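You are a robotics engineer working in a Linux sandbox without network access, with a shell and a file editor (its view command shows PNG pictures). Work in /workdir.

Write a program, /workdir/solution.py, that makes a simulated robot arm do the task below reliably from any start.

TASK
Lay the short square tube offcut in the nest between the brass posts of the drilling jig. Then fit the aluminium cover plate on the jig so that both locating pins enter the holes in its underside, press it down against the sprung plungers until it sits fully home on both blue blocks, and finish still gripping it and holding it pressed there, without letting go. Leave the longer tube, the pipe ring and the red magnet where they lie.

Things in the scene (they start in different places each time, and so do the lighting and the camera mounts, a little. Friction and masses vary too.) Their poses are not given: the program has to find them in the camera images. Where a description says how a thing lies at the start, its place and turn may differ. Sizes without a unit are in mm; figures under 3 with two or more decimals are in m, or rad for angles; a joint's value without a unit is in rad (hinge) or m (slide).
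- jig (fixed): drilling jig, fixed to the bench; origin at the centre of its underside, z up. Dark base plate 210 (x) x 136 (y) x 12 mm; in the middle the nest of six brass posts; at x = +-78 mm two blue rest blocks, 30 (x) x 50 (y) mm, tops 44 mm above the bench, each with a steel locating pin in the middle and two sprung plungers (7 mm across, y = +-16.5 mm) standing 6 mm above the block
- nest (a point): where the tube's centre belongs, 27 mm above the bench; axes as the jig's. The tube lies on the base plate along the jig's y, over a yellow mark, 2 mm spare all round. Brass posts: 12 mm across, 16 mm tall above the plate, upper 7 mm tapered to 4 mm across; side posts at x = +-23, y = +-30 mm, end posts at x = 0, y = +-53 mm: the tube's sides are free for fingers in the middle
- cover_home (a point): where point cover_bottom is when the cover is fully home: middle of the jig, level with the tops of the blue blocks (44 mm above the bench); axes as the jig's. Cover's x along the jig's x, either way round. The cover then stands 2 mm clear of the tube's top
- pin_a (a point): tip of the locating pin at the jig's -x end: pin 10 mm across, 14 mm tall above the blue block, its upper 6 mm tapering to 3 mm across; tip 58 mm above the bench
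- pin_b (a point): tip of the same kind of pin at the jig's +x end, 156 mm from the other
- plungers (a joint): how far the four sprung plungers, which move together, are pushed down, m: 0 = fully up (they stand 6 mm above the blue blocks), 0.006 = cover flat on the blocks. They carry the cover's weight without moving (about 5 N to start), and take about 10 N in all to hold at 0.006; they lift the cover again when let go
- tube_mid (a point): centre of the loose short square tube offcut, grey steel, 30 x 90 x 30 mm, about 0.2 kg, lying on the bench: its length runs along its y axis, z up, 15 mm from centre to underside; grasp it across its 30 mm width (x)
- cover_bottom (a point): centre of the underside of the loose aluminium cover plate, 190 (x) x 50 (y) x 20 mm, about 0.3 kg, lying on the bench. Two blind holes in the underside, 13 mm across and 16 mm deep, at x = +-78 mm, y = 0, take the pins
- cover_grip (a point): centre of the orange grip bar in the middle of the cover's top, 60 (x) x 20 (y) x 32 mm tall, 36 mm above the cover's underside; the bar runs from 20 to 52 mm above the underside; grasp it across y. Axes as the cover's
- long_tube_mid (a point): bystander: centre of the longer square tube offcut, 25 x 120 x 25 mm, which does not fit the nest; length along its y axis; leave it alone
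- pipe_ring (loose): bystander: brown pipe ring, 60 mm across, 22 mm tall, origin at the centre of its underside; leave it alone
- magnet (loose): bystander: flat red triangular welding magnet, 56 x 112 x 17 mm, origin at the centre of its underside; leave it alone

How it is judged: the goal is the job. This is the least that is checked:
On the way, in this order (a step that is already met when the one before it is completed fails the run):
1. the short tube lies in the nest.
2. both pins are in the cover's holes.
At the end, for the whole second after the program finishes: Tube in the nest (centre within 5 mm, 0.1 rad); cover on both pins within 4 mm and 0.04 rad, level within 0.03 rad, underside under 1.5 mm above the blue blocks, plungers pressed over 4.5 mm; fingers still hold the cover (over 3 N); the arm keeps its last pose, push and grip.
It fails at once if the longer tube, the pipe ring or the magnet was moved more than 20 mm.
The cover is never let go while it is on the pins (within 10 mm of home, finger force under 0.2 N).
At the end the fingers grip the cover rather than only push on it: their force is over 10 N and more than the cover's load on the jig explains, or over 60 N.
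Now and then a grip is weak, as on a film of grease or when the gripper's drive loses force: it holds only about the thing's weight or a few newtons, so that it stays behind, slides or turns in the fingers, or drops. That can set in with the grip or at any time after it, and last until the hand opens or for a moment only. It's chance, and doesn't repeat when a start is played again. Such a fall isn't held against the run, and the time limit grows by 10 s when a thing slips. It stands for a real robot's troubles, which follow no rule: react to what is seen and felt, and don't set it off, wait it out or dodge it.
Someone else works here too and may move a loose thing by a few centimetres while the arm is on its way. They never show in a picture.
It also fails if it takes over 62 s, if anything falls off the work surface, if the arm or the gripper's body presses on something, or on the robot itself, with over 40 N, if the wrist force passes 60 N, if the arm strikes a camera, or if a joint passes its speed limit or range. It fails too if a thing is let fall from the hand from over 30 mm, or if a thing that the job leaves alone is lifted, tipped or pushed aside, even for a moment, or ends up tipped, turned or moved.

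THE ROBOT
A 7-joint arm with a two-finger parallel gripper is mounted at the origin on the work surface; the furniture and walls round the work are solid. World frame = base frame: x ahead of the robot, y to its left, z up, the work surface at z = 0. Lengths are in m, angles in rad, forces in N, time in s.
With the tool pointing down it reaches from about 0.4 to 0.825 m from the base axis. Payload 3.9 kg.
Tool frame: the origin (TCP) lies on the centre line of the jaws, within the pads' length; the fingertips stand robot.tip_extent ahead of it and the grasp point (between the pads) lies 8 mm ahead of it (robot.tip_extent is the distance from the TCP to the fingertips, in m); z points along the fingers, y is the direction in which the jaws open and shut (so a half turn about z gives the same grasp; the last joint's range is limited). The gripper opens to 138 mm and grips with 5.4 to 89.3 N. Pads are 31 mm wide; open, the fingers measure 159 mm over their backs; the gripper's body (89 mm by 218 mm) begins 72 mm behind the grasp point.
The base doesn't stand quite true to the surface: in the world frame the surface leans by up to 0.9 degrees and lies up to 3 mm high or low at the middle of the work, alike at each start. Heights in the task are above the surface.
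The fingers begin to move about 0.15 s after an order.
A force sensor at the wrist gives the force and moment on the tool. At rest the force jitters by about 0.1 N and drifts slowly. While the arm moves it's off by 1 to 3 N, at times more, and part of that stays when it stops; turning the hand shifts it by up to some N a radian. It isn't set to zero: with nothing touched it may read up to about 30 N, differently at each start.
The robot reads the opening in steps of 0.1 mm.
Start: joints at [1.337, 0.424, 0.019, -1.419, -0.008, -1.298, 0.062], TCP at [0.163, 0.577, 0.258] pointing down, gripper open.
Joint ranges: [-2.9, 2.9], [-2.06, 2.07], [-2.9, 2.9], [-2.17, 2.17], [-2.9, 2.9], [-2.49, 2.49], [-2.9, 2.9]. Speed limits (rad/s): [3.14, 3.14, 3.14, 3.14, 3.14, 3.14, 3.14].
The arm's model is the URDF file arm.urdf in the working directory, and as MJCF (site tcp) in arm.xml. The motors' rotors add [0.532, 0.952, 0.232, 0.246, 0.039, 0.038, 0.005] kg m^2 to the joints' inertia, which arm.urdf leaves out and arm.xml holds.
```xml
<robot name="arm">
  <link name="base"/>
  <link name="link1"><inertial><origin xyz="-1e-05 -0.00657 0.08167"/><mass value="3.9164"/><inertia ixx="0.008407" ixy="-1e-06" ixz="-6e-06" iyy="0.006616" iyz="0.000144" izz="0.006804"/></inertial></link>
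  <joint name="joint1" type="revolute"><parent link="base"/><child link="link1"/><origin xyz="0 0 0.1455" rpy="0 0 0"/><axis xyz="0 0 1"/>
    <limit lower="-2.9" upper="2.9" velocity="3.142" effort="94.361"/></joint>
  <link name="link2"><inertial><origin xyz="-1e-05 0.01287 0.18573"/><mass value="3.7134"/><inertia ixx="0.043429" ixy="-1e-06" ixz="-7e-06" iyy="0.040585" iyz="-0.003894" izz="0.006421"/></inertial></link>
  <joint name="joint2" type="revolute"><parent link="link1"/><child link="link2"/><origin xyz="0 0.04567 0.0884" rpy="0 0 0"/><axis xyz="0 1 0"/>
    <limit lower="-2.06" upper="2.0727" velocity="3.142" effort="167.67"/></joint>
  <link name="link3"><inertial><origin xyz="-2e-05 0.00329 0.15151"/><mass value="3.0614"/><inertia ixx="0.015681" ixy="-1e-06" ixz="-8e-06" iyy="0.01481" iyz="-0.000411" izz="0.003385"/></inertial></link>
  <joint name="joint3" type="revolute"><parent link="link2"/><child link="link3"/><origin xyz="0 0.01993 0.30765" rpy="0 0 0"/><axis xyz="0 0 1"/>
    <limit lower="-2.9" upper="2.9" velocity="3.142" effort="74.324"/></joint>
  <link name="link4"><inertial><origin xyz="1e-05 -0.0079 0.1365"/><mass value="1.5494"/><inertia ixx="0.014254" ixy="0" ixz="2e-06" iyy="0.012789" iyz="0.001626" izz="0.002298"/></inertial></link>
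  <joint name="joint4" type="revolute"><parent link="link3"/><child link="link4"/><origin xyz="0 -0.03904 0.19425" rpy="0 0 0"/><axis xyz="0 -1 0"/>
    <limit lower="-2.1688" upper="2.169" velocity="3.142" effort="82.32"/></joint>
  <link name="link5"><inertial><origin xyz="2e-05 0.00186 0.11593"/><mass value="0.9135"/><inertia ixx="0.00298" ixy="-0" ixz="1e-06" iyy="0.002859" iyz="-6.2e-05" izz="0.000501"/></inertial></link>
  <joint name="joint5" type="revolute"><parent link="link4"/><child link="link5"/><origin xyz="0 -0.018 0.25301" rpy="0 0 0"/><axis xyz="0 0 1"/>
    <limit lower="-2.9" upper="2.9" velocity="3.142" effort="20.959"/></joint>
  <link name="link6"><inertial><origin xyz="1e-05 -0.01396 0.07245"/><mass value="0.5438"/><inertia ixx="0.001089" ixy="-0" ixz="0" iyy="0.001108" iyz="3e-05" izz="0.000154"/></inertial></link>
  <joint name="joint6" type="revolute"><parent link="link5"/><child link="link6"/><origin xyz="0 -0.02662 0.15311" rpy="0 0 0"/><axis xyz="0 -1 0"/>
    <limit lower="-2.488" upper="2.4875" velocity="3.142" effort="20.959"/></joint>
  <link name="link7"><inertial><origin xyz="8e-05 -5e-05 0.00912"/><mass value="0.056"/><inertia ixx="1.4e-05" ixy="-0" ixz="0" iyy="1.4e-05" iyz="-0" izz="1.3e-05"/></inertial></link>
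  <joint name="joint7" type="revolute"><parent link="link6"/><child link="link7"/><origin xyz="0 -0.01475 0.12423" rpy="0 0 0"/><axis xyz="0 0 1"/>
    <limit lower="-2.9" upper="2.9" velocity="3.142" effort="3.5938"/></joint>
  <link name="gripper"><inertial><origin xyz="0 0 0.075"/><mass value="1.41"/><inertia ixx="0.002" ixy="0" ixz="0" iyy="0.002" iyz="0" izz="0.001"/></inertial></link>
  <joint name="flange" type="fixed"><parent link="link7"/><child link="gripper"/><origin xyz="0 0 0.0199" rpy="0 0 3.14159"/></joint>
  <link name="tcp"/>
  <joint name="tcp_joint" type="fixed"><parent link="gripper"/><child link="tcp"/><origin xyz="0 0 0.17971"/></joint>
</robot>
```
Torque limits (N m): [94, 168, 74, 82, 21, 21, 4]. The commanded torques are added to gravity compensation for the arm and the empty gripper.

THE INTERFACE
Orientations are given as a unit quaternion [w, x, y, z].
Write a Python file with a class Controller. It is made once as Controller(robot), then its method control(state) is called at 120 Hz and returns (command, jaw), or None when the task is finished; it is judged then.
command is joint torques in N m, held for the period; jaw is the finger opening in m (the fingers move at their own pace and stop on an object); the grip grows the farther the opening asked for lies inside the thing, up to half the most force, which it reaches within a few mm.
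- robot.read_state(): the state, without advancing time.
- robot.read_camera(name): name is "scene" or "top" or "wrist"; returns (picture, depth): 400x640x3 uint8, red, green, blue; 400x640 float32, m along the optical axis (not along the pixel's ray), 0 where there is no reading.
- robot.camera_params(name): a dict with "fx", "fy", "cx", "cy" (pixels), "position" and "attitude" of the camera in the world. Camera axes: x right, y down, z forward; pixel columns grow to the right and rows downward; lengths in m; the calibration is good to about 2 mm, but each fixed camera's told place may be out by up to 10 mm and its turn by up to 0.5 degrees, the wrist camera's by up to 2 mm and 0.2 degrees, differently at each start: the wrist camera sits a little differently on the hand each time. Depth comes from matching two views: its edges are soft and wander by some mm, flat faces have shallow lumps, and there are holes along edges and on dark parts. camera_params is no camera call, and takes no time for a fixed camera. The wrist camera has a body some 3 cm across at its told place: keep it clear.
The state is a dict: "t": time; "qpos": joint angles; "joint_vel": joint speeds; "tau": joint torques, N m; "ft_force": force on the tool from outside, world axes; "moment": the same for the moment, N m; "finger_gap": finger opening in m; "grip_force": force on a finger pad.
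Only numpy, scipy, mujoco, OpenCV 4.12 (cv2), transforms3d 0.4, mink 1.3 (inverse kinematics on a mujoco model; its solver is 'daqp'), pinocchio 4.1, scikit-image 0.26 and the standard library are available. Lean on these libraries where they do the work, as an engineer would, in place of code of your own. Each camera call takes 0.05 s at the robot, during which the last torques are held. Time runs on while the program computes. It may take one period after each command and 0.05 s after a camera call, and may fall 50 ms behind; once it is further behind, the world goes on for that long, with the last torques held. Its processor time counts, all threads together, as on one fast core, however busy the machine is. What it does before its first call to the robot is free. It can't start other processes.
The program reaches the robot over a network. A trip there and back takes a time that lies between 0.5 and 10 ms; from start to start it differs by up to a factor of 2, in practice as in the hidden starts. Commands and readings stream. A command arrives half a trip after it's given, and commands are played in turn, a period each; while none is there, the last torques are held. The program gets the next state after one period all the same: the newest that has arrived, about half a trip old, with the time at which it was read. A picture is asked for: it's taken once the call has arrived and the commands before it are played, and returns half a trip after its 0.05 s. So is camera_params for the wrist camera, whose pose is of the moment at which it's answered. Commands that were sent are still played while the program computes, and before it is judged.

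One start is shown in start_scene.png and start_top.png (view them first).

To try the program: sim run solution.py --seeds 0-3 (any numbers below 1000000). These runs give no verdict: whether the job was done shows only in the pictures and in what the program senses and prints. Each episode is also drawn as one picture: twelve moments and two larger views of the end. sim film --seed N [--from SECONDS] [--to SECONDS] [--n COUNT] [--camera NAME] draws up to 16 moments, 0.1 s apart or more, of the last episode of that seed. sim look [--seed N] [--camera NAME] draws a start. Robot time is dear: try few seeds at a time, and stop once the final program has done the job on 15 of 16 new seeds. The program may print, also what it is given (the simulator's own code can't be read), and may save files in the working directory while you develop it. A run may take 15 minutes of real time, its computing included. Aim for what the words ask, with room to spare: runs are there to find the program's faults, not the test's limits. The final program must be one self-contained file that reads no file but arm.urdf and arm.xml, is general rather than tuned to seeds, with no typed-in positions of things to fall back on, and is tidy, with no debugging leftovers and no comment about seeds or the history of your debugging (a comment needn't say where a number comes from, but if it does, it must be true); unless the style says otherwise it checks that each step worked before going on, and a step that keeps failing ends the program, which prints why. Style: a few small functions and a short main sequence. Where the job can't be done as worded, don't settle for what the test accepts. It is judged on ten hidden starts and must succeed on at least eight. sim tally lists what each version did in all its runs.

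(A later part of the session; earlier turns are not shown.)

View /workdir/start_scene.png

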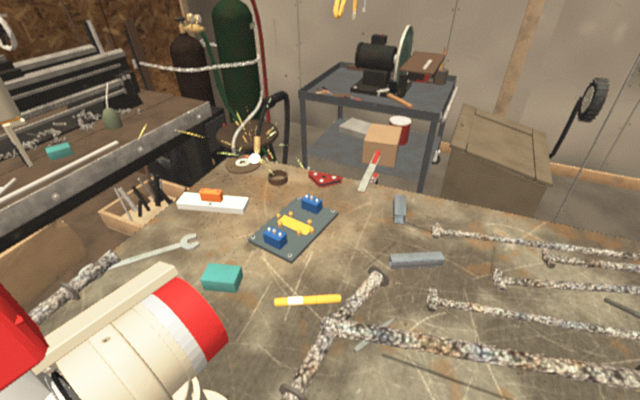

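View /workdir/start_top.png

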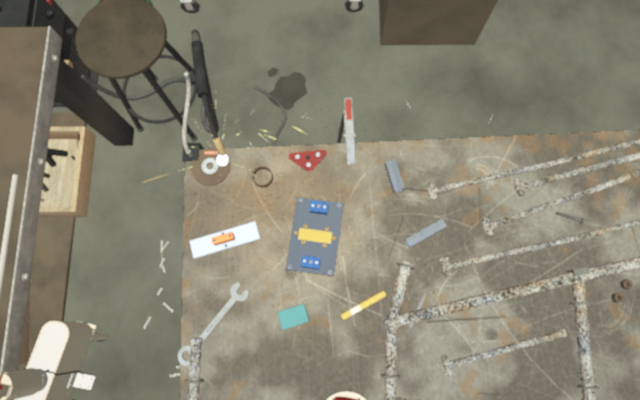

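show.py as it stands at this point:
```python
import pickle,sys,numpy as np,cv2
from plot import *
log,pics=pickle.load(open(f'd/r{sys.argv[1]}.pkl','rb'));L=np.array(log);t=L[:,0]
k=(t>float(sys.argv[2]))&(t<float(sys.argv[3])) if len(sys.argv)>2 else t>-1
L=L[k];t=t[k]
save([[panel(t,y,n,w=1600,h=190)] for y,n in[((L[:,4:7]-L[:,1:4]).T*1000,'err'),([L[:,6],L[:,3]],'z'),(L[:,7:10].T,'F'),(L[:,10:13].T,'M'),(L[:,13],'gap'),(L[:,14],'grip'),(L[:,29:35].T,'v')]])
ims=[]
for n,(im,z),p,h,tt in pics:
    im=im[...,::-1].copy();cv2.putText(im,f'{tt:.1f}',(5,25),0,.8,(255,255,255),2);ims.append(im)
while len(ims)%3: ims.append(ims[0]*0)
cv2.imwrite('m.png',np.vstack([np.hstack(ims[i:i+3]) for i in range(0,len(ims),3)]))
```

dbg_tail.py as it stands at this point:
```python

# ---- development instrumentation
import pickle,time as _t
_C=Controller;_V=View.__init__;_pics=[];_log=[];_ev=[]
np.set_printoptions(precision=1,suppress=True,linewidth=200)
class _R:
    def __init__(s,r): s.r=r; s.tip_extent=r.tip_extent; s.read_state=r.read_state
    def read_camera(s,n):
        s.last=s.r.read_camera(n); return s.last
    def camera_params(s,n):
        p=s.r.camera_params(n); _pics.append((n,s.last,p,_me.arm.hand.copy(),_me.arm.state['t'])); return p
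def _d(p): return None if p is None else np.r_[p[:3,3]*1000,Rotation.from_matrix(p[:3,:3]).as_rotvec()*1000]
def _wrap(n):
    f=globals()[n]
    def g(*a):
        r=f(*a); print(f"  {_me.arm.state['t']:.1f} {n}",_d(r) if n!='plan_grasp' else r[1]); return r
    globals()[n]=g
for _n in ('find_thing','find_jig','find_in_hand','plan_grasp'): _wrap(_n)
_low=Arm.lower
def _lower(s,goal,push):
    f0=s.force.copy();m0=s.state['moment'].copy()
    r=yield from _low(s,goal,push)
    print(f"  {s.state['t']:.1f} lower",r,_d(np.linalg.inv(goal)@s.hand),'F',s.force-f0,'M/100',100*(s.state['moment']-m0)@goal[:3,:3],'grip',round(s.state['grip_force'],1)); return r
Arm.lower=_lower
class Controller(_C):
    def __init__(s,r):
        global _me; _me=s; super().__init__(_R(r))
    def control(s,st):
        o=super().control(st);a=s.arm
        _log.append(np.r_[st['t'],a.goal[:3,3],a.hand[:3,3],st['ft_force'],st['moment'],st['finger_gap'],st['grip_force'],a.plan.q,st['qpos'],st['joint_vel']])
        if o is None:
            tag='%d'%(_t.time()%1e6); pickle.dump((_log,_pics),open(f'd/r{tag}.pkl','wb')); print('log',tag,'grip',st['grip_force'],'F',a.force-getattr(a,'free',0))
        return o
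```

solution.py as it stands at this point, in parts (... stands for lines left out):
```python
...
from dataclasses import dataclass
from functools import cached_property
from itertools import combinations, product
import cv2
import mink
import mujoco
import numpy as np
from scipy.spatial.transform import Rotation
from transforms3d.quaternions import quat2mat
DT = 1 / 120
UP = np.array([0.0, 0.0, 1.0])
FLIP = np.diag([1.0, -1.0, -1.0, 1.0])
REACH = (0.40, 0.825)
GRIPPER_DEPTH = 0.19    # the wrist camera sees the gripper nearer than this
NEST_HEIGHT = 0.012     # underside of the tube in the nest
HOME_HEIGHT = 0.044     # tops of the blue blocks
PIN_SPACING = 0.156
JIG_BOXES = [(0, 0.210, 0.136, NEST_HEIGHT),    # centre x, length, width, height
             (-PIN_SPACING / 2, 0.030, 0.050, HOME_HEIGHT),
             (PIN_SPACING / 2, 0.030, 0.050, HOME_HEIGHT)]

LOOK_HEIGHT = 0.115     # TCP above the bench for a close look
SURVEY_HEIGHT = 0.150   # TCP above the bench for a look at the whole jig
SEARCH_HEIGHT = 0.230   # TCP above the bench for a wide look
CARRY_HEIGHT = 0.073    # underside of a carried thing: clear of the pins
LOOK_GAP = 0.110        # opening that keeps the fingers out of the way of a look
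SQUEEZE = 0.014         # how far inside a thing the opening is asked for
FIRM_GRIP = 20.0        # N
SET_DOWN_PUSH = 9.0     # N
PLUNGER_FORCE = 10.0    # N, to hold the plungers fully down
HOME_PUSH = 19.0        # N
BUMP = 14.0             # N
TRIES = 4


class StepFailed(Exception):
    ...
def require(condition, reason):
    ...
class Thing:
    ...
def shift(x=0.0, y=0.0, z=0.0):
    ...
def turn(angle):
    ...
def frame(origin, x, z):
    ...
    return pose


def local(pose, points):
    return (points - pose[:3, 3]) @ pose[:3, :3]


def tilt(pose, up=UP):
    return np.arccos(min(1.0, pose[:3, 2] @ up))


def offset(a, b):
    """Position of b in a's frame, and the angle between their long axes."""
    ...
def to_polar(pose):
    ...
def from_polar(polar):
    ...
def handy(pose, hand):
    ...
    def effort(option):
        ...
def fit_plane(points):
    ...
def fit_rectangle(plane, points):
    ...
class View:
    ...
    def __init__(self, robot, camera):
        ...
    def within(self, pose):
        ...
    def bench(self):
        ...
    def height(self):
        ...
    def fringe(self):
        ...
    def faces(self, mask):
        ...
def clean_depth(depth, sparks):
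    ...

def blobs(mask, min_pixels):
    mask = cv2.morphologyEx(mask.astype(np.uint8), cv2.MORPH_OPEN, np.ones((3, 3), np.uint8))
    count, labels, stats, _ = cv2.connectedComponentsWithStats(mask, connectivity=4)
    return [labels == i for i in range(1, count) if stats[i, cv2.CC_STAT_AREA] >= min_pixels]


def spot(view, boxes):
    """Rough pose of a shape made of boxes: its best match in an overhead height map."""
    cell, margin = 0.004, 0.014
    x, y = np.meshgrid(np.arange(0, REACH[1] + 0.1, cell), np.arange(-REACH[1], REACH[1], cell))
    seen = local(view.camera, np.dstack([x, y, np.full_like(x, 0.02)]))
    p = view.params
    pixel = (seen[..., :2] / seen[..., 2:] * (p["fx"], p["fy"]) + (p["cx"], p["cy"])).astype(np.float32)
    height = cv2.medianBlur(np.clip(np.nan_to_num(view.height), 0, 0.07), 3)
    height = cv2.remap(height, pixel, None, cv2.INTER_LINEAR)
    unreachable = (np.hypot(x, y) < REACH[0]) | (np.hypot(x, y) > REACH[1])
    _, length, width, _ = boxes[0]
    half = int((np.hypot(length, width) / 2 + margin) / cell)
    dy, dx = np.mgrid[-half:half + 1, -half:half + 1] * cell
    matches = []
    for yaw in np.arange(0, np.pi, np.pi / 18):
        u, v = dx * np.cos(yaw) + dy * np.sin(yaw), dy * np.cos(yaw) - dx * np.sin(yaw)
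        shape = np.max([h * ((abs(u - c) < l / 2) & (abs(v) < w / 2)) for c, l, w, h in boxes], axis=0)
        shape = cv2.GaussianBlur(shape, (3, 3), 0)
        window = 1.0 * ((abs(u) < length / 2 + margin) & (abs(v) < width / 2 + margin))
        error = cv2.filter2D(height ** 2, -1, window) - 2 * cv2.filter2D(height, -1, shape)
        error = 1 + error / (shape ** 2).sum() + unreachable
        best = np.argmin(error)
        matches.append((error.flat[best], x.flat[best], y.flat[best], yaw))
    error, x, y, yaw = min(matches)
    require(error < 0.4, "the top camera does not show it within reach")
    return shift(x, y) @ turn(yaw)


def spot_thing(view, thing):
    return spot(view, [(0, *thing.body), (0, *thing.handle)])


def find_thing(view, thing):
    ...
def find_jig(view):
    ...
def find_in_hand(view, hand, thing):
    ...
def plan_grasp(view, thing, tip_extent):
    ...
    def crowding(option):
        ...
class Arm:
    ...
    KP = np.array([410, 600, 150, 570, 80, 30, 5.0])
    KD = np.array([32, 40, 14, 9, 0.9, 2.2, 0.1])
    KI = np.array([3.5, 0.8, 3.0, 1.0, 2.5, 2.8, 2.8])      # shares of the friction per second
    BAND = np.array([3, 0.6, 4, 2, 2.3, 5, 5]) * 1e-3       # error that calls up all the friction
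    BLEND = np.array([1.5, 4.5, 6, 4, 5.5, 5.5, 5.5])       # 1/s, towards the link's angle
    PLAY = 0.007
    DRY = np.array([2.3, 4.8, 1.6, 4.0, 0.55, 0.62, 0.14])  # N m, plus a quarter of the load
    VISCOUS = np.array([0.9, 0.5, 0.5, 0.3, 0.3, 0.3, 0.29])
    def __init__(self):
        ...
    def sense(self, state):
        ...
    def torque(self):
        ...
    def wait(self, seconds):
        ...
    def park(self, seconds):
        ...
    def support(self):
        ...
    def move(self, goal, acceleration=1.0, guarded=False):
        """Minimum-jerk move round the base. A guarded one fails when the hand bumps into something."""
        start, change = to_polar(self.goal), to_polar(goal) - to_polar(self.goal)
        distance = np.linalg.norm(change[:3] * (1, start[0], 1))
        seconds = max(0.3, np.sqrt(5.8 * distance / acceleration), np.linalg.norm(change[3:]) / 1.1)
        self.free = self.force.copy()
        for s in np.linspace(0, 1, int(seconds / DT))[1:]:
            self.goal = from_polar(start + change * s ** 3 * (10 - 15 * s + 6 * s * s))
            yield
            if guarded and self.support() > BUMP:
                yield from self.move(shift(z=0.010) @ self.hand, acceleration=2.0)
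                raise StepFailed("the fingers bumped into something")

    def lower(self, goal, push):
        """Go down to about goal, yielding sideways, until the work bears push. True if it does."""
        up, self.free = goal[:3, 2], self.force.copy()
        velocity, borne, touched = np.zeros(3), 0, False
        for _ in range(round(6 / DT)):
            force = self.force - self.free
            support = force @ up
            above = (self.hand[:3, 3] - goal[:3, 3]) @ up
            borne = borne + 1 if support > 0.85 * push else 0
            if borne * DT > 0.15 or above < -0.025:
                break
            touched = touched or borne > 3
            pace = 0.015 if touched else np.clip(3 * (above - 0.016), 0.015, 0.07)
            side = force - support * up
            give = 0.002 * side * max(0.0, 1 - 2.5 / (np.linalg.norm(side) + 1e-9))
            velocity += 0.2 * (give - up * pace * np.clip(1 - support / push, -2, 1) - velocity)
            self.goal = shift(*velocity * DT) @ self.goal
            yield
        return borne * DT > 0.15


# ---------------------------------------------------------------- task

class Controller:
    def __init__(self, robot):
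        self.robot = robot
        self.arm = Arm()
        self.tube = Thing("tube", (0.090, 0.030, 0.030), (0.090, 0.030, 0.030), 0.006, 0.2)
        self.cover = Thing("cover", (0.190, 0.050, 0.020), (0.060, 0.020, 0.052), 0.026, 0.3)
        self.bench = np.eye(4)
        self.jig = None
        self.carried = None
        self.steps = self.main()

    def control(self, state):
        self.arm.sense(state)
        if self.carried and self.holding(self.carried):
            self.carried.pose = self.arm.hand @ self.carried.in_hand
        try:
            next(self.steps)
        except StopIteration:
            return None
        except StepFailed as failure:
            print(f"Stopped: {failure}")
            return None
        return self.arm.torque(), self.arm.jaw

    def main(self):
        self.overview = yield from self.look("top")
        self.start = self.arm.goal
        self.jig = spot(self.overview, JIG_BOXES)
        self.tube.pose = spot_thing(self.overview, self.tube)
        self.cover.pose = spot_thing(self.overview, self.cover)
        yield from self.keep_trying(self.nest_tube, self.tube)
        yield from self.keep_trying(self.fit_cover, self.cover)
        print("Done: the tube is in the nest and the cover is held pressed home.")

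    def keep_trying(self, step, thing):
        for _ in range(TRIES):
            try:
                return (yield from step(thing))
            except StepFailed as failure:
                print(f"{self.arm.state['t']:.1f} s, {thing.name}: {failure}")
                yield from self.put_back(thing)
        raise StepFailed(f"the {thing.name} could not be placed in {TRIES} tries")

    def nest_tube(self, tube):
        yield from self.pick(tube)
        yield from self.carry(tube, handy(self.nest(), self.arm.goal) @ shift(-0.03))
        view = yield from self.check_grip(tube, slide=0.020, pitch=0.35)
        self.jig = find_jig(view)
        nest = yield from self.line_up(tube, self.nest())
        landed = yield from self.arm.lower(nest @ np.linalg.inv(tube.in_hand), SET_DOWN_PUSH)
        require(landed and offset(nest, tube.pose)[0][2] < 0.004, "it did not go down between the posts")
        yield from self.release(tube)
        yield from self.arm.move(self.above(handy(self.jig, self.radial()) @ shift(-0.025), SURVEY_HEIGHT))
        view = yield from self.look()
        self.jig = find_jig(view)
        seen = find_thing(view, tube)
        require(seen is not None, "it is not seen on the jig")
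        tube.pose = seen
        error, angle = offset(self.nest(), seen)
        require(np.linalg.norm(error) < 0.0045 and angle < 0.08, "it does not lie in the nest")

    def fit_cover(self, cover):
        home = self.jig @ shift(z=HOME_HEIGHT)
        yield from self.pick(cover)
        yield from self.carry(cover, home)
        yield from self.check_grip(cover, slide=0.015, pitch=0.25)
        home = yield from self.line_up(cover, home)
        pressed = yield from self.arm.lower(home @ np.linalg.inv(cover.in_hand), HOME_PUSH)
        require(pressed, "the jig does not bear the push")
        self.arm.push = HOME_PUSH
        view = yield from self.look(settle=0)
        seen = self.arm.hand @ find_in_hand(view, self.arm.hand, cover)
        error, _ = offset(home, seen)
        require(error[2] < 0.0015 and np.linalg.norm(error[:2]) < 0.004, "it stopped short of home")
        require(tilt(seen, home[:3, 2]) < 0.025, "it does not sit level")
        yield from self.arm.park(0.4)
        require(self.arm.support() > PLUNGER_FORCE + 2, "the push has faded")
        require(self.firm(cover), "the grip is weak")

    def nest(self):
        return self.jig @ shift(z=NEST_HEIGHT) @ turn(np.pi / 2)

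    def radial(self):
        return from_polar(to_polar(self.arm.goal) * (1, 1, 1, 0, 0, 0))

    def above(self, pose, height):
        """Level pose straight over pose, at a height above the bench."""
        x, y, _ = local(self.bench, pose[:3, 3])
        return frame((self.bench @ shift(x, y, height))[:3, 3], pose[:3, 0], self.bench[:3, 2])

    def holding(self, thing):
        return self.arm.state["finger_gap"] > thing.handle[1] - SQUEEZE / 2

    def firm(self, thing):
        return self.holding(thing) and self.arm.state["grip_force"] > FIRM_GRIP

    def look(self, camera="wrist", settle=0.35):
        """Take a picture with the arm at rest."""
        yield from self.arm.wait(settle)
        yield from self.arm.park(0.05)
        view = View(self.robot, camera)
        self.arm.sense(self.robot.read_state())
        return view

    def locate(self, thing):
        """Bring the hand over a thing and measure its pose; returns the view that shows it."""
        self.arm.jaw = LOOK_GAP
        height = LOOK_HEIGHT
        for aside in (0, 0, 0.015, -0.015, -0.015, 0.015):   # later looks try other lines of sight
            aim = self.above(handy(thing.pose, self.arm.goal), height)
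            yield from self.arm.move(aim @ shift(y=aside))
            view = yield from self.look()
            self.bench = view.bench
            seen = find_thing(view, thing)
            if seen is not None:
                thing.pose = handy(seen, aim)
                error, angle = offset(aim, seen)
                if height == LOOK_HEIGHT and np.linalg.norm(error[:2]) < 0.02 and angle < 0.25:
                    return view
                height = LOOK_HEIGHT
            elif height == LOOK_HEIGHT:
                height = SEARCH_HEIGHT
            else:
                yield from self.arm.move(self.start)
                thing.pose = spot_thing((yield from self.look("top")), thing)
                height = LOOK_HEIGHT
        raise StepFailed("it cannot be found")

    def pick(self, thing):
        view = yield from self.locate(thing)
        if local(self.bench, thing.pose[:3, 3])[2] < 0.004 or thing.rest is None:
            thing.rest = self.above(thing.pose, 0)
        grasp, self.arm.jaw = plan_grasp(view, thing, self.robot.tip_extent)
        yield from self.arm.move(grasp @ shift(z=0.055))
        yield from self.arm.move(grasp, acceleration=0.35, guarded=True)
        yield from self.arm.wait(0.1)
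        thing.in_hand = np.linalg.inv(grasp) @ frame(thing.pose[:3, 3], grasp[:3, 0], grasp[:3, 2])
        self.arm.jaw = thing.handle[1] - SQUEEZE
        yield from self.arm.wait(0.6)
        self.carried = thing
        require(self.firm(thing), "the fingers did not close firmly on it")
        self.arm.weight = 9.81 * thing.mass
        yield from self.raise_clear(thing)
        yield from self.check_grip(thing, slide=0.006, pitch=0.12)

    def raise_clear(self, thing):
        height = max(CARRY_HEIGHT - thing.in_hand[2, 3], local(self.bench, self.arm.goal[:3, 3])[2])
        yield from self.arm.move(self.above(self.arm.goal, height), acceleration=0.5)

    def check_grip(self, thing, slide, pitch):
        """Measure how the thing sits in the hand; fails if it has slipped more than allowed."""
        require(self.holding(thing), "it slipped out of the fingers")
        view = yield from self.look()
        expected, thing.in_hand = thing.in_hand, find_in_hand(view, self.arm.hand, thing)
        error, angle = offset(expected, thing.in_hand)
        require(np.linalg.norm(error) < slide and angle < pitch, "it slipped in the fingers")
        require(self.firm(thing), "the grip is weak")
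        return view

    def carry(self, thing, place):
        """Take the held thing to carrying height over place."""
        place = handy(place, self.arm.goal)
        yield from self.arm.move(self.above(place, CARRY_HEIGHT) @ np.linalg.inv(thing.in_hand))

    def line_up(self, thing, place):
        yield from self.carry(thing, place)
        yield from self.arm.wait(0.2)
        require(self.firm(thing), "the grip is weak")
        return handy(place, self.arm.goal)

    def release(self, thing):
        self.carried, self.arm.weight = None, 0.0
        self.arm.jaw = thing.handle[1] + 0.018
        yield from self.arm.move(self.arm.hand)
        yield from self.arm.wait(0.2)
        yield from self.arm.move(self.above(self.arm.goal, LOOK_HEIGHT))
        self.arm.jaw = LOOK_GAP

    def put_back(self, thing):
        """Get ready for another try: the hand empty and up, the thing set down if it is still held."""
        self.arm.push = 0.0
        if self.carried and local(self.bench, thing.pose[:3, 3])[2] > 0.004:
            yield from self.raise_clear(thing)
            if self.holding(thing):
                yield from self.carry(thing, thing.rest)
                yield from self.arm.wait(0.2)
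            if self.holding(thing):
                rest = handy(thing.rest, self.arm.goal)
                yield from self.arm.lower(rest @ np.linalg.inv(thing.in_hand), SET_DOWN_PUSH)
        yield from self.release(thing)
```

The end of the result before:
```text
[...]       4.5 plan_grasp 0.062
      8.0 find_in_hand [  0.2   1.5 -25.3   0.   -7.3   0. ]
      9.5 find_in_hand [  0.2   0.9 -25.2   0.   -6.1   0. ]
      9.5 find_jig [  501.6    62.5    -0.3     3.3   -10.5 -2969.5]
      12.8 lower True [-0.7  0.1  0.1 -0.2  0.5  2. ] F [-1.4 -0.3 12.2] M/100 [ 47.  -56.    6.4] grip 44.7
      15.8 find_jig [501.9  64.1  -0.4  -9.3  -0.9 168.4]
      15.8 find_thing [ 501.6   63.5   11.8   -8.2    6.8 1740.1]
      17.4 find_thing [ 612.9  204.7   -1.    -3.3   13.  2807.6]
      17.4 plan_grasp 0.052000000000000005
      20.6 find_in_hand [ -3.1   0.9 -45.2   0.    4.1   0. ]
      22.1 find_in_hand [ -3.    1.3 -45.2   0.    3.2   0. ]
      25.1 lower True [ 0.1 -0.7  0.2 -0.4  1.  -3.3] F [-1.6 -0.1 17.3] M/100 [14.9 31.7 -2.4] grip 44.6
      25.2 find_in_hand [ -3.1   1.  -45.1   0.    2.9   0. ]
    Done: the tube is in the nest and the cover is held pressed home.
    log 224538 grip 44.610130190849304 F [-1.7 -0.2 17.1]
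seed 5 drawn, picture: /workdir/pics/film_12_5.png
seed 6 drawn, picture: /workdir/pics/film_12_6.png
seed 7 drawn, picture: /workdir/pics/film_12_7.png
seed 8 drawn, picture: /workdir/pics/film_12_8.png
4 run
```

```bash
cd /workdir; sim film --seed 4 --from 25.0 --to 26.4 --n 4 --camera wrist; python show.py 224545 9 15; cp g.png g1.png; python show.py 224542 9 21; python -c "
import cv2,glob,os
f=max(glob.glob('pics/*'),key=os.path.getmtime);im=cv2.imread(f);print(f,im.shape);cv2.imwrite('f.png',im)"
```

View /workdir/f.png

View /workdir/g1.png

View /workdir/g.png

```text
picture: /workdir/pics/part_0_4.png
pics/part_0_4.png (900, 1200, 3)
```

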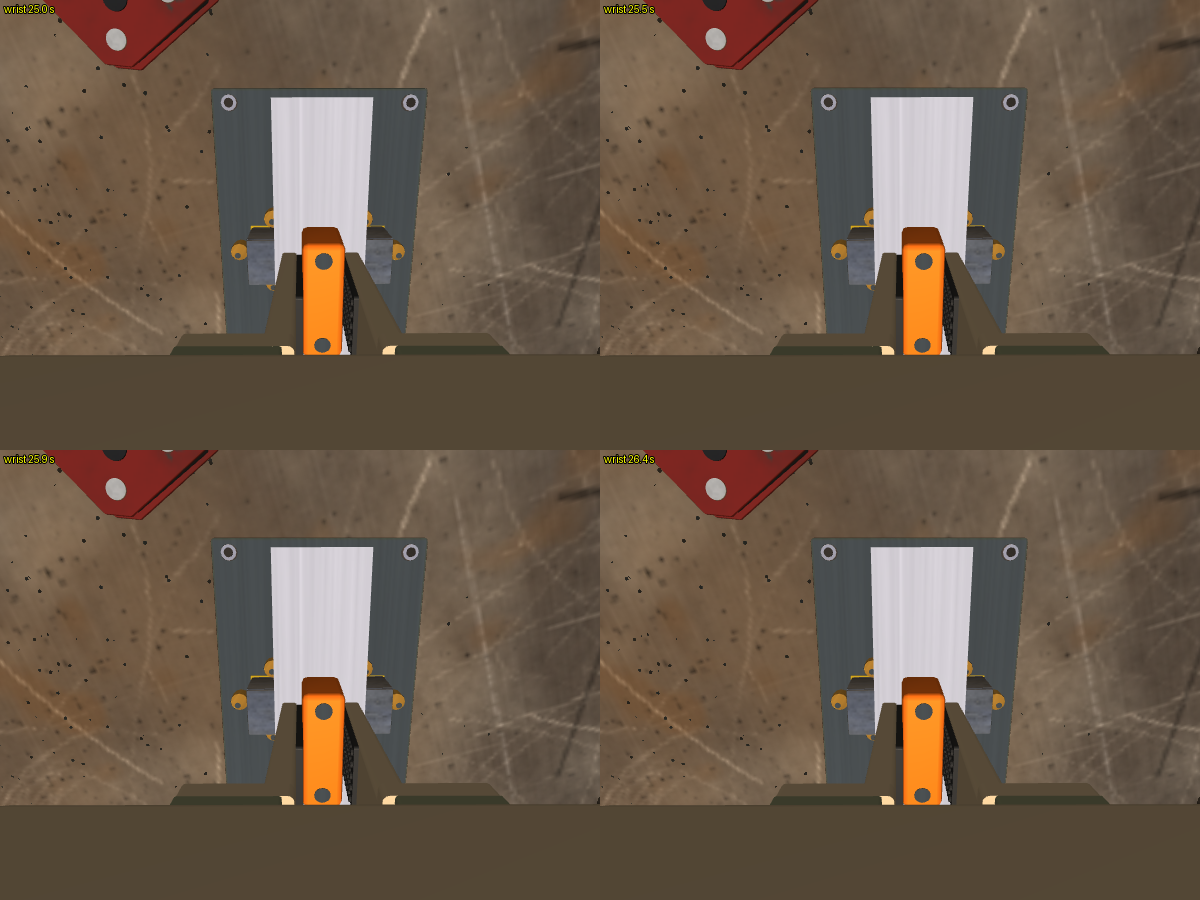

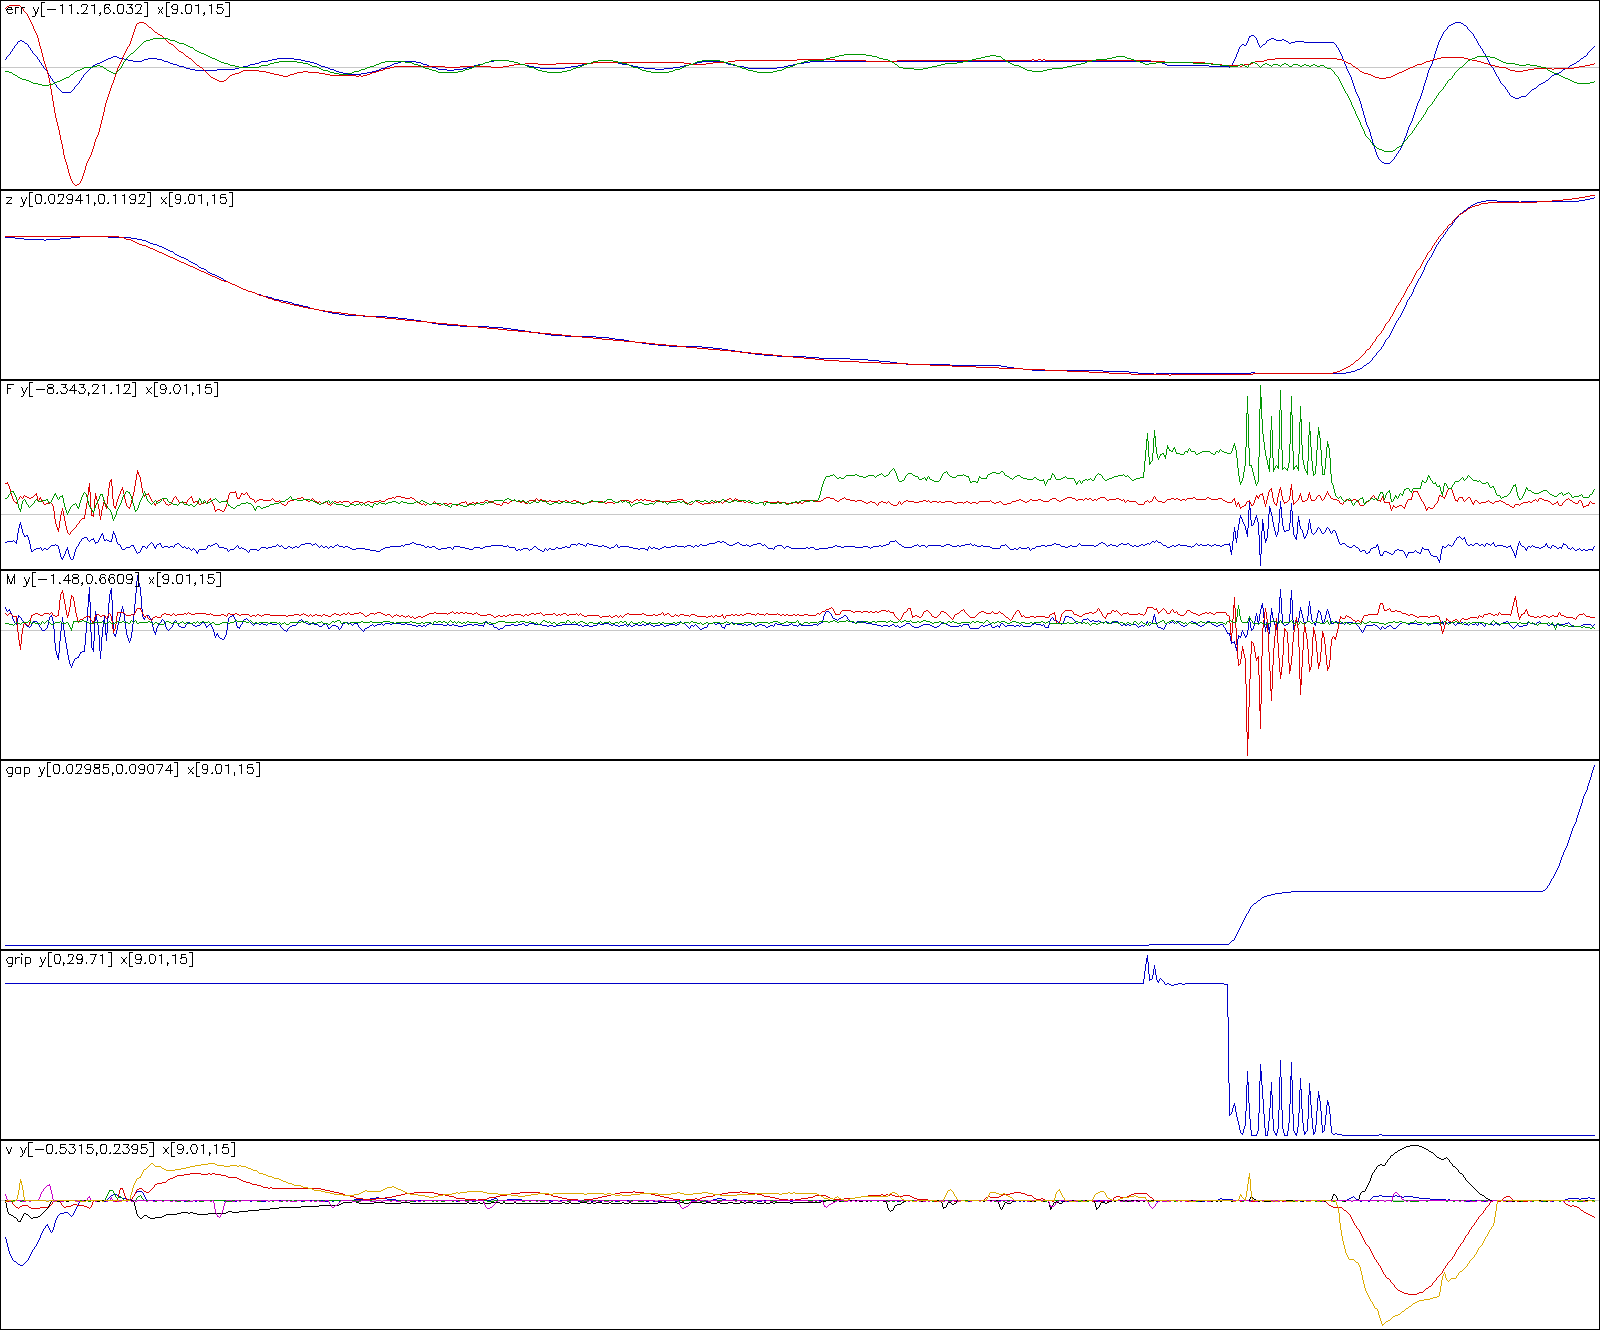

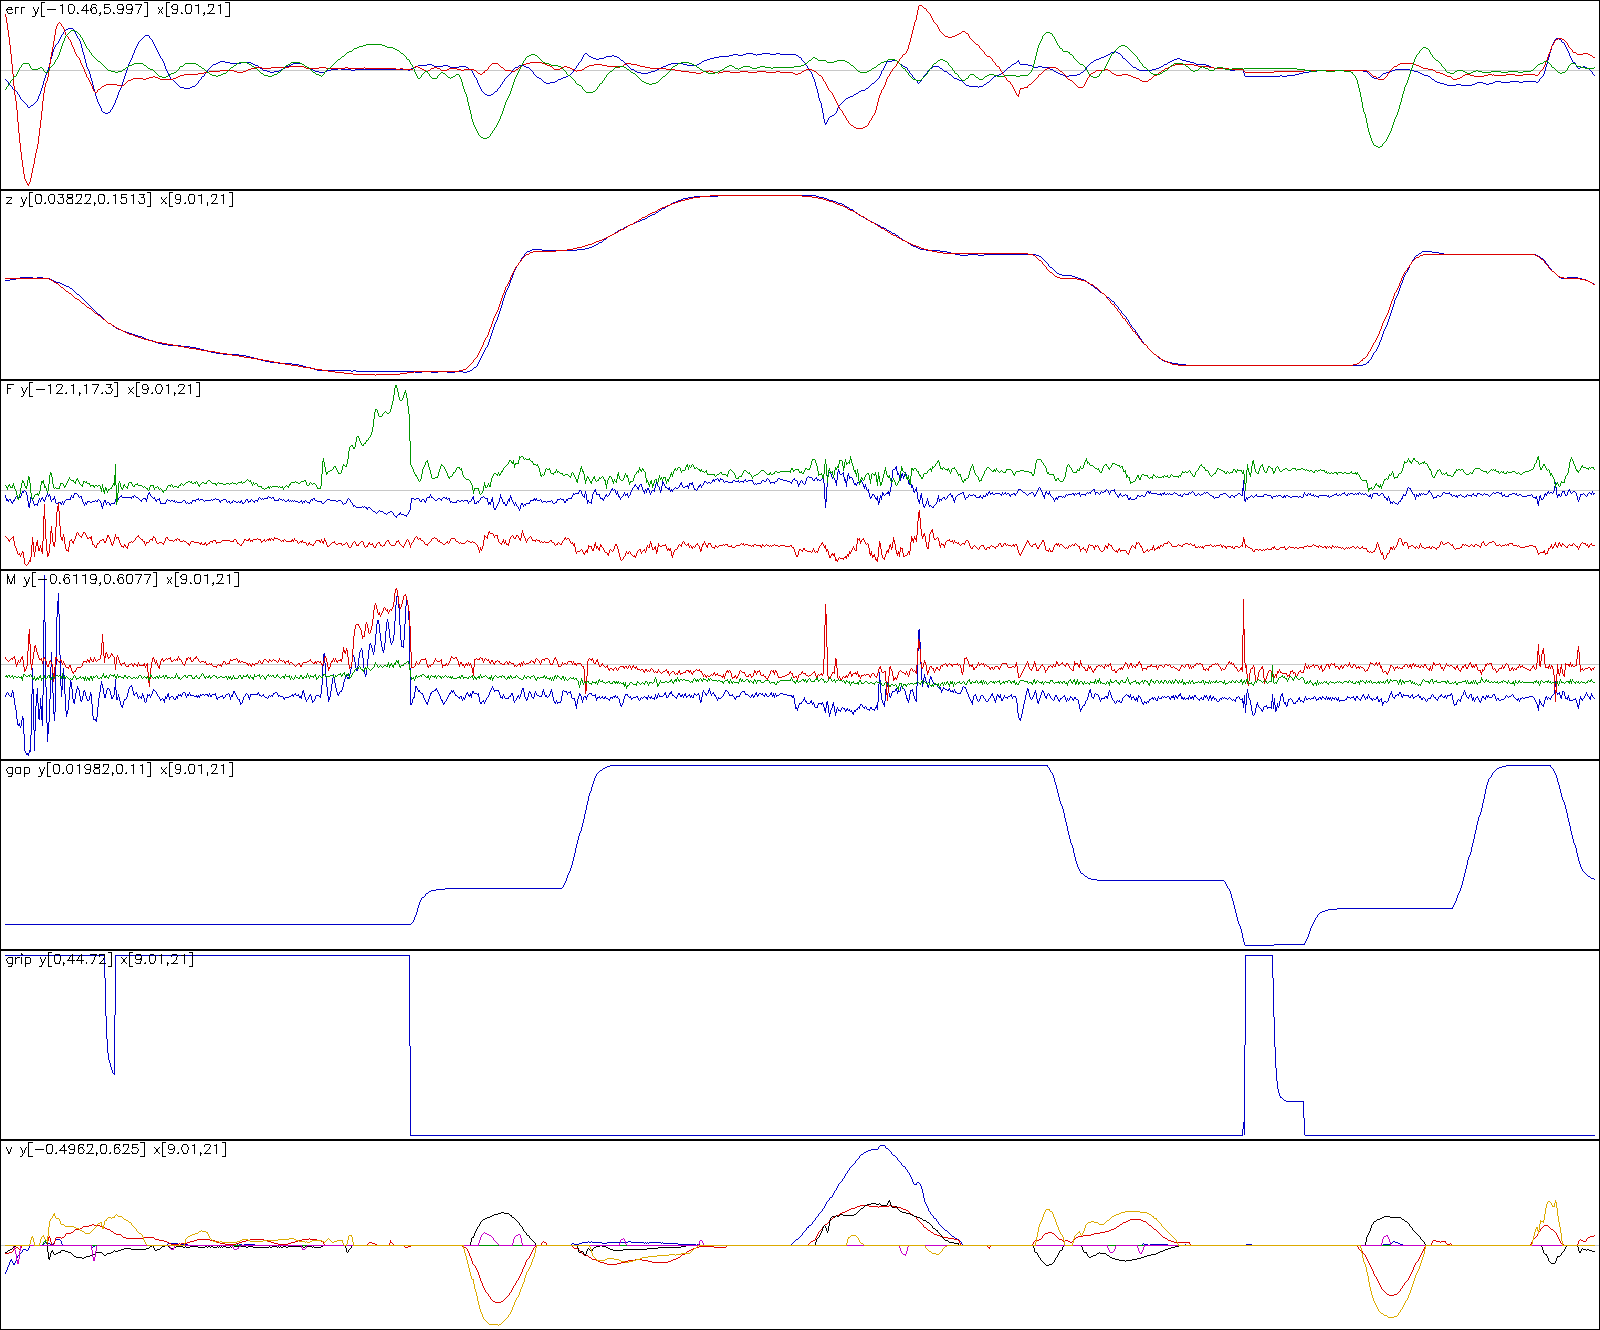

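```bash
cd /workdir; python - <<'E'
s=open('solution.py').read()
def rep(a,b):
    global s
    assert s.count(a)==1,a
    s=s.replace(a,b)
a=s.index("class Controller:")
s=s[:a]+'''class Controller:
    def __init__(self, robot):
        self.robot = robot
        self.arm = Arm()
        self.tube = Thing("tube", (0.090, 0.030, 0.030), (0.090, 0.030, 0.030), 0.006, 0.2)
        self.cover = Thing("cover", (0.190, 0.050, 0.020), (0.060, 0.020, 0.052), 0.025, 0.3)
        self.bench = np.eye(4)
        self.start = self.jig = self.carried = None
        self.steps = self.main()

    def control(self, state):
        self.arm.sense(state)
        if self.carried and self.holding(self.carried):
            self.carried.pose = self.arm.hand @ self.carried.in_hand
        try:
            next(self.steps)
        except StopIteration:
            return None
        except StepFailed as failure:
            print(f"Stopped: {failure}")
            return None
        return self.arm.torque(), self.arm.jaw

    def main(self):
        self.start = self.arm.goal
        view = yield from self.look("top")
        self.jig = spot(view, "jig", JIG_BOXES)
        self.tube.pose = spot_thing(view, self.tube)
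        self.cover.pose = spot_thing(view, self.cover)
        yield from self.keep_trying(self.nest_tube, self.tube)
        yield from self.keep_trying(self.fit_cover, self.cover)
        print(f"Done: tube in the nest, cover held home with a push of {self.arm.support():.0f} N "
              f"and a grip of {self.arm.state['grip_force']:.0f} N.")

    def keep_trying(self, step, thing):
        for _ in range(TRIES):
            try:
                return (yield from step(thing))
            except StepFailed as failure:
                print(f"{self.arm.state['t']:.1f} s, {thing.name}: {failure}")
                yield from self.put_back(thing)
        raise StepFailed(f"the {thing.name} could not be placed in {TRIES} tries")

    def nest_tube(self, tube):
        view = yield from self.locate(tube)
        if not self.nested(tube):
            yield from self.pick(tube, view)
            yield from self.carry(tube, handy(self.nest(), self.arm.goal) @ shift(-0.03))
            self.jig = find_jig((yield from self.check_grip(tube, slide=0.020, pitch=0.35)))
            yield from self.carry(tube, self.nest())
            yield from self.set_down(tube, self.nest(), SET_DOWN_PUSH)
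            require(offset(self.nest(), tube.pose)[0][2] < 0.004, "it did not go down between the posts")
            yield from self.release(tube)
        yield from self.survey(tube)
        require(self.nested(tube), "it does not lie in the nest")

    def fit_cover(self, cover):
        home = self.jig @ shift(z=HOME_HEIGHT)
        yield from self.pick(cover, (yield from self.locate(cover)))
        yield from self.carry(cover, home)
        yield from self.check_grip(cover, slide=0.015, pitch=0.25)
        yield from self.carry(cover, home)
        require(self.gripping(cover, FULL_GRIP), "the grip is weak")
        yield from self.set_down(cover, home, HOME_PUSH, hold=PLUNGER_FORCE + 2)
        error, angle = offset(home, cover.pose)
        require(error[2] < 0.0018 and np.linalg.norm(error[:2]) < 0.004, "it stopped short of home")
        require(angle < 0.03, "it does not sit square")
        yield from self.arm.park(0.15)
        require(self.arm.support() > PLUNGER_FORCE + 2, "the push has faded")
        require(self.gripping(cover, HOLDING_GRIP), "the grip is weak")

    def nest(self):
        return self.jig @ shift(z=NEST_HEIGHT) @ turn(np.pi / 2)

    def nested(self, tube):
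        error, angle = offset(self.nest(), tube.pose)
        return np.linalg.norm(error[:2]) < 0.005 and error[2] < 0.003 and angle < 0.09

    def above(self, pose, height):
        """Level pose straight over pose, at a height above the bench."""
        x, y, _ = local(self.bench, pose[:3, 3])
        return frame((self.bench @ shift(x, y, height))[:3, 3], pose[:3, 0], self.bench[:3, 2])

    def height(self, pose):
        return local(self.bench, pose[:3, 3])[2]

    def holding(self, thing):
        return self.arm.state["finger_gap"] > thing.handle[1] - SQUEEZE / 2

    def gripping(self, thing, force):
        state = self.arm.state
        return abs(state["finger_gap"] - thing.handle[1]) < 0.003 and state["grip_force"] > force

    def look(self, camera="wrist", settle=0.35):
        """Take a picture with the arm at rest."""
        yield from self.arm.wait(settle)
        yield from self.arm.park(0.05)
        view = View(self.robot, camera)
        self.arm.sense(self.robot.read_state())
        return view

    def survey(self, tube):
        """Measure the jig and the tube on it, with the hand turned as it will be for the cover.

        The error in the camera's mounting is then the same for the jig and for the held cover.
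        """
        outwards = from_polar(to_polar(self.jig) * (1, 1, 1, 0, 0, 0))
        yield from self.arm.move(self.above(handy(self.jig, outwards) @ shift(-0.025), SURVEY_HEIGHT))
        view = yield from self.look()
        self.jig = find_jig(view)
        seen = find_thing(view, tube)
        require(seen is not None, "it is not seen on the jig")
        tube.pose = seen

    def locate(self, thing):
        """Bring the hand over a thing and measure its pose; returns the view that shows it."""
        height = LOOK_HEIGHT
        for aside in (0, 0, 0.015, -0.015, -0.015, 0.015):   # later looks try other lines of sight
            aim = self.above(handy(thing.pose, self.arm.goal), height)
            yield from self.arm.move(aim @ shift(y=aside))
            view = yield from self.look()
            self.bench = view.bench
            seen = find_thing(view, thing)
            if seen is not None:
                thing.pose = handy(seen, aim)
                error, angle = offset(aim, self.above(seen, height))
                if height == LOOK_HEIGHT and np.linalg.norm(error) < 0.02 and angle < 0.25:
                    return view
                height = LOOK_HEIGHT
            elif height == LOOK_HEIGHT:
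                height = SEARCH_HEIGHT
            else:
                yield from self.arm.move(self.start)
                thing.pose = spot_thing((yield from self.look("top")), thing)
                height = LOOK_HEIGHT
        raise StepFailed("it cannot be found")

    def pick(self, thing, view):
        if thing.rest is None or (self.height(thing.pose) < 0.003 and tilt(thing.pose) < 0.05):
            thing.rest = self.above(thing.pose, 0)
        grasp, self.arm.jaw = plan_grasp(view, thing, self.robot.tip_extent)
        yield from self.arm.move(self.above(grasp, max(self.height(grasp) + 0.05, 0.09)), acceleration=0.6)
        yield from self.arm.move(grasp, acceleration=0.3, guarded=True)
        yield from self.arm.wait(0.1)
        thing.in_hand = np.linalg.inv(grasp) @ frame(thing.pose[:3, 3], grasp[:3, 0], grasp[:3, 2])
        thing.in_hand[1, 3] = 0
        self.arm.jaw = thing.handle[1] - SQUEEZE
        yield from self.arm.wait(0.6)
        require(self.gripping(thing, FULL_GRIP), "the fingers did not close firmly on it")
        self.carried, self.arm.weight = thing, 9.81 * thing.mass
        yield from self.raise_clear(thing)
        yield from self.check_grip(thing, slide=0.008, pitch=0.12)
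        require(self.gripping(thing, FULL_GRIP), "the grip is weak")

    def raise_clear(self, thing):
        height = max(CARRY_HEIGHT - thing.in_hand[2, 3], self.height(self.arm.goal))
        yield from self.arm.move(self.above(self.arm.goal, height), acceleration=0.4)

    def check_grip(self, thing, slide, pitch, settle=0.35):
        """Measure how the thing sits in the hand; fails if it has slipped more than allowed."""
        view = yield from self.look(settle=settle)
        require(self.holding(thing), "it slipped out of the fingers")
        expected, thing.in_hand = thing.in_hand, find_in_hand(view, self.arm.hand, thing)
        thing.pose = self.arm.hand @ thing.in_hand
        error, angle = offset(expected, thing.in_hand)
        require(np.linalg.norm(error) < slide and angle < pitch, "it slipped in the fingers")
        return view

    def hand_for(self, thing, place):
        """Hand pose that puts the held thing at place, either way round."""
        return handy(place, self.arm.goal) @ np.linalg.inv(thing.in_hand)

    def carry(self, thing, place):
        """Take the held thing to carrying height over place."""
        yield from self.arm.move(self.hand_for(thing, self.above(place, CARRY_HEIGHT)), acceleration=0.6)
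        yield from self.arm.wait(0.15)

    def set_down(self, thing, place, push, hold=0.0):
        """Lower the held thing until it bears push, keep on a force hold, and measure where it is."""
        require(self.holding(thing), "it slipped out of the fingers")
        landed = yield from self.arm.lower(self.hand_for(thing, place), place[:3, 2], push)
        require(landed, "nothing bears it")
        self.arm.push = hold
        yield from self.check_grip(thing, slide=0.030, pitch=0.35, settle=0)

    def release(self, thing):
        self.carried, self.arm.weight = None, 0.0
        self.arm.jaw = max(thing.handle[1], self.arm.state["finger_gap"]) + 0.016
        yield from self.arm.move(self.arm.hand)
        yield from self.arm.wait(0.15)
        yield from self.arm.move(self.above(self.arm.goal, max(LOOK_HEIGHT, self.height(self.arm.goal))))
        self.arm.jaw = LOOK_GAP

    def put_back(self, thing):
        """Get ready for another try: the hand empty and up, the thing set down if it is still held."""
        self.arm.push = 0.0
        if self.carried:
            yield from self.raise_clear(thing)
            if self.holding(thing):
                yield from self.carry(thing, thing.rest)
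            if self.holding(thing):
                yield from self.arm.lower(self.hand_for(thing, thing.rest), self.bench[:3, 2], SET_DOWN_PUSH)
        yield from self.release(thing)
'''
rep('''FIRM_GRIP = 20.0        # N
''','''FULL_GRIP = 38.0        # N; a sound grip reads about 45
HOLDING_GRIP = 22.0     # N; the least that still counts as gripping the seated cover
''')
rep("def spot(view, boxes):","def spot(view, name, boxes):")
rep('"the top camera does not show it within reach"','f"the top camera does not show the {name} within reach"')
rep("spot(view, [(0","spot(view, thing.name, [(0")
rep("def lower(self, goal, push):","def lower(self, goal, up, push):")
rep("up, self.free = goal[:3, 2], self.force.copy()","self.free = self.force.copy()")
rep("round(6 / DT)","round(7 / DT)")
rep('''def tilt(pose, up=UP):''','''def tilt(pose, up=UP):''')
open('solution.py','w').write(s)
t=open('dbg_tail.py').read()
t=t.replace("def _lower(s,goal,push):","def _lower(s,goal,up,push):").replace("_low(s,goal,push)","_low(s,goal,up,push)")
t=t.replace("        _log.append(","        o=_inject(s,st,o)\n        _log.append(")
t+='''
INJ={}
_done={}
def _inject(s,st,o):
    th=s.carried
    for n,dist in INJ.items():
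        if th and th.name==n and n not in _done and np.linalg.norm((s.arm.hand-s.jig)[:2,3])<dist and s.height(s.arm.hand)>.09: _done[n]=st['t'];print('INJECT drop',n,st['t'])
    if o and any(st['t']-t<.2 for t in _done.values()): return o[0],.045
    return o
'''
open('dbg_tail.py','w').write(t)
E
cat > inj.sh <<'E'
(cat solution.py dbg_tail.py; echo "$2") > inj.py; sim run inj.py --seeds $1
E
sh inj.sh 9 "INJ={'tube':.16,'cover':.22}"; sh inj.sh 10 "INJ={'tube':.05,'cover':.04}"
```

```text
seed 9: ran (54.13 s, 0.51 s of it while the program computed)
  peaks (forces smoothed over 0.04 s; joint_speed as a share of its limit): {'wrist_N': 28.74, 'joint_speed': 0.68}; upsets: ['tube was moved 22 mm at 2.5 s']
  printed:
      3.6 find_thing [ 615.5 -113.4    1.8   -5.5   -0.1 1147.3]
      4.5 find_thing [ 615.9 -113.7    2.4   -6.6    0.  1159.4]
      4.5 plan_grasp 0.062
      8.3 find_in_hand [  0.4  -0.  -25.4   0.   -2.8   0. ]
    INJECT drop tube 8.5833
    10.1 s, tube: it slipped out of the fingers
      12.0 find_thing [ 578.9  -56.5    8.6  141.3  -82.1 1338. ]
      12.9 find_thing [ 579.2  -56.7    8.8  137.3  -87.  1352.9]
      12.9 plan_grasp 0.062
      16.6 find_in_hand [  0.7  -0.7 -25.5   0.    3.2   0. ]
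      18.1 find_in_hand [  0.6  -0.8 -25.4   0.    4.1   0. ]
      18.1 find_jig [  525.3    36.3     0.8     0.7    -6.4 -2972.7]
      21.4 lower True [ 0.7 -0.5  0.4 -2.1 -1.1  0.9] F [-2.2  0.5 10.8] M/100 [ 21.5 -16.1  -1.9] grip 44.1
      21.5 find_in_hand [  0.7  -0.6 -25.3   0.    5.7   0. ]
      24.4 find_jig [526.4  35.2   1.   -7.9  -3.4 167.4]
      24.4 find_thing [ 525.5   36.4   13.1   -9.1    3.6 1730.8]
      26.0 find_thing [ 574.   252.6   -0.4   -7.9   11.2 2767.9]
      26.0 plan_grasp 0.052000000000000005
    28.2 s, cover: the fingers did not close firmly on it
      30.0 find_thing [ 573.1  253.1   -0.5   -7.8   11.5 2758.4]
      30.0 plan_grasp 0.052000000000000005
    32.1 s, cover: the fingers did not close firmly on it
      33.9 find_thing [ 573.2  253.3   -0.4   -8.2   11.5 2766.1]
      33.9 plan_grasp 0.052000000000000005
      37.5 find_in_hand [  0.   -0.4 -44.6   0.   -1.4   0. ]
    INJECT drop cover 37.775
    39.6 s, cover: it slipped out of the fingers
      41.8 find_thing None
      43.0 find_thing [ 562.8  179.7    0.2   -7.3   11.3 2901.4]
      44.3 find_thing [ 561.9  180.4   -0.1   -6.7   12.5 2917.8]
      44.3 plan_grasp 0.052000000000000005
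      48.0 find_in_hand [ -1.6  -0.6 -43.9   0.   -1.7   0. ]
      49.8 find_in_hand [ -0.6  -0.4 -43.9   0.   -1.    0. ]
      52.6 lower True [ 0.5  0.7 -0.3  0.1  0.   3. ] F [-1.6  0.5 16.6] M/100 [21.3 24.5 -1.8] grip 44.6
      52.7 find_in_hand [ -1.6  -0.5 -43.7   0.   -1.    0. ]
    Done: tube in the nest, cover held home with a push of 17 N and a grip of 45 N.
    log 224711 grip 44.59068775177002 F [-1.5  0.4 16.7]
seed 9 drawn, picture: /workdir/pics/film_13_9.png
1 run
seed 10: stopped at 62.00 s: out of time (62.0 s, 1.82 s of it while the program computed)
  peaks (forces smoothed over 0.04 s; joint_speed as a share of its limit): {'wrist_N': 4.64, 'joint_speed': 0.54}
  printed:
      3.8 find_thing [ 515.9 -223.8    0.7   -8.8    4.3 1456.6]
      3.8 plan_grasp 0.062
      7.6 find_in_hand [  0.7   2.  -24.7   0.   -6.9   0. ]
    INJECT drop tube 8.5833
    9.8 s, tube: it slipped out of the fingers
      11.6 find_thing None
      12.9 find_thing [ 515.6   21.3   22.9 -506.9 -573.7 1444.1]
      14.1 find_thing None
      15.4 find_thing None
      20.7 find_thing None
      22.0 find_thing None
    24.9 s, tube: it cannot be found
      28.6 find_thing None
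      29.8 find_thing None
      35.7 find_thing None
      37.0 find_thing None
      42.8 find_thing None
      44.0 find_thing None
    46.9 s, tube: it cannot be found
      50.6 find_thing None
      51.9 find_thing None
      57.7 find_thing None
      59.0 find_thing None
seed 10 drawn, picture: /workdir/pics/film_14_10.png
1 run
```

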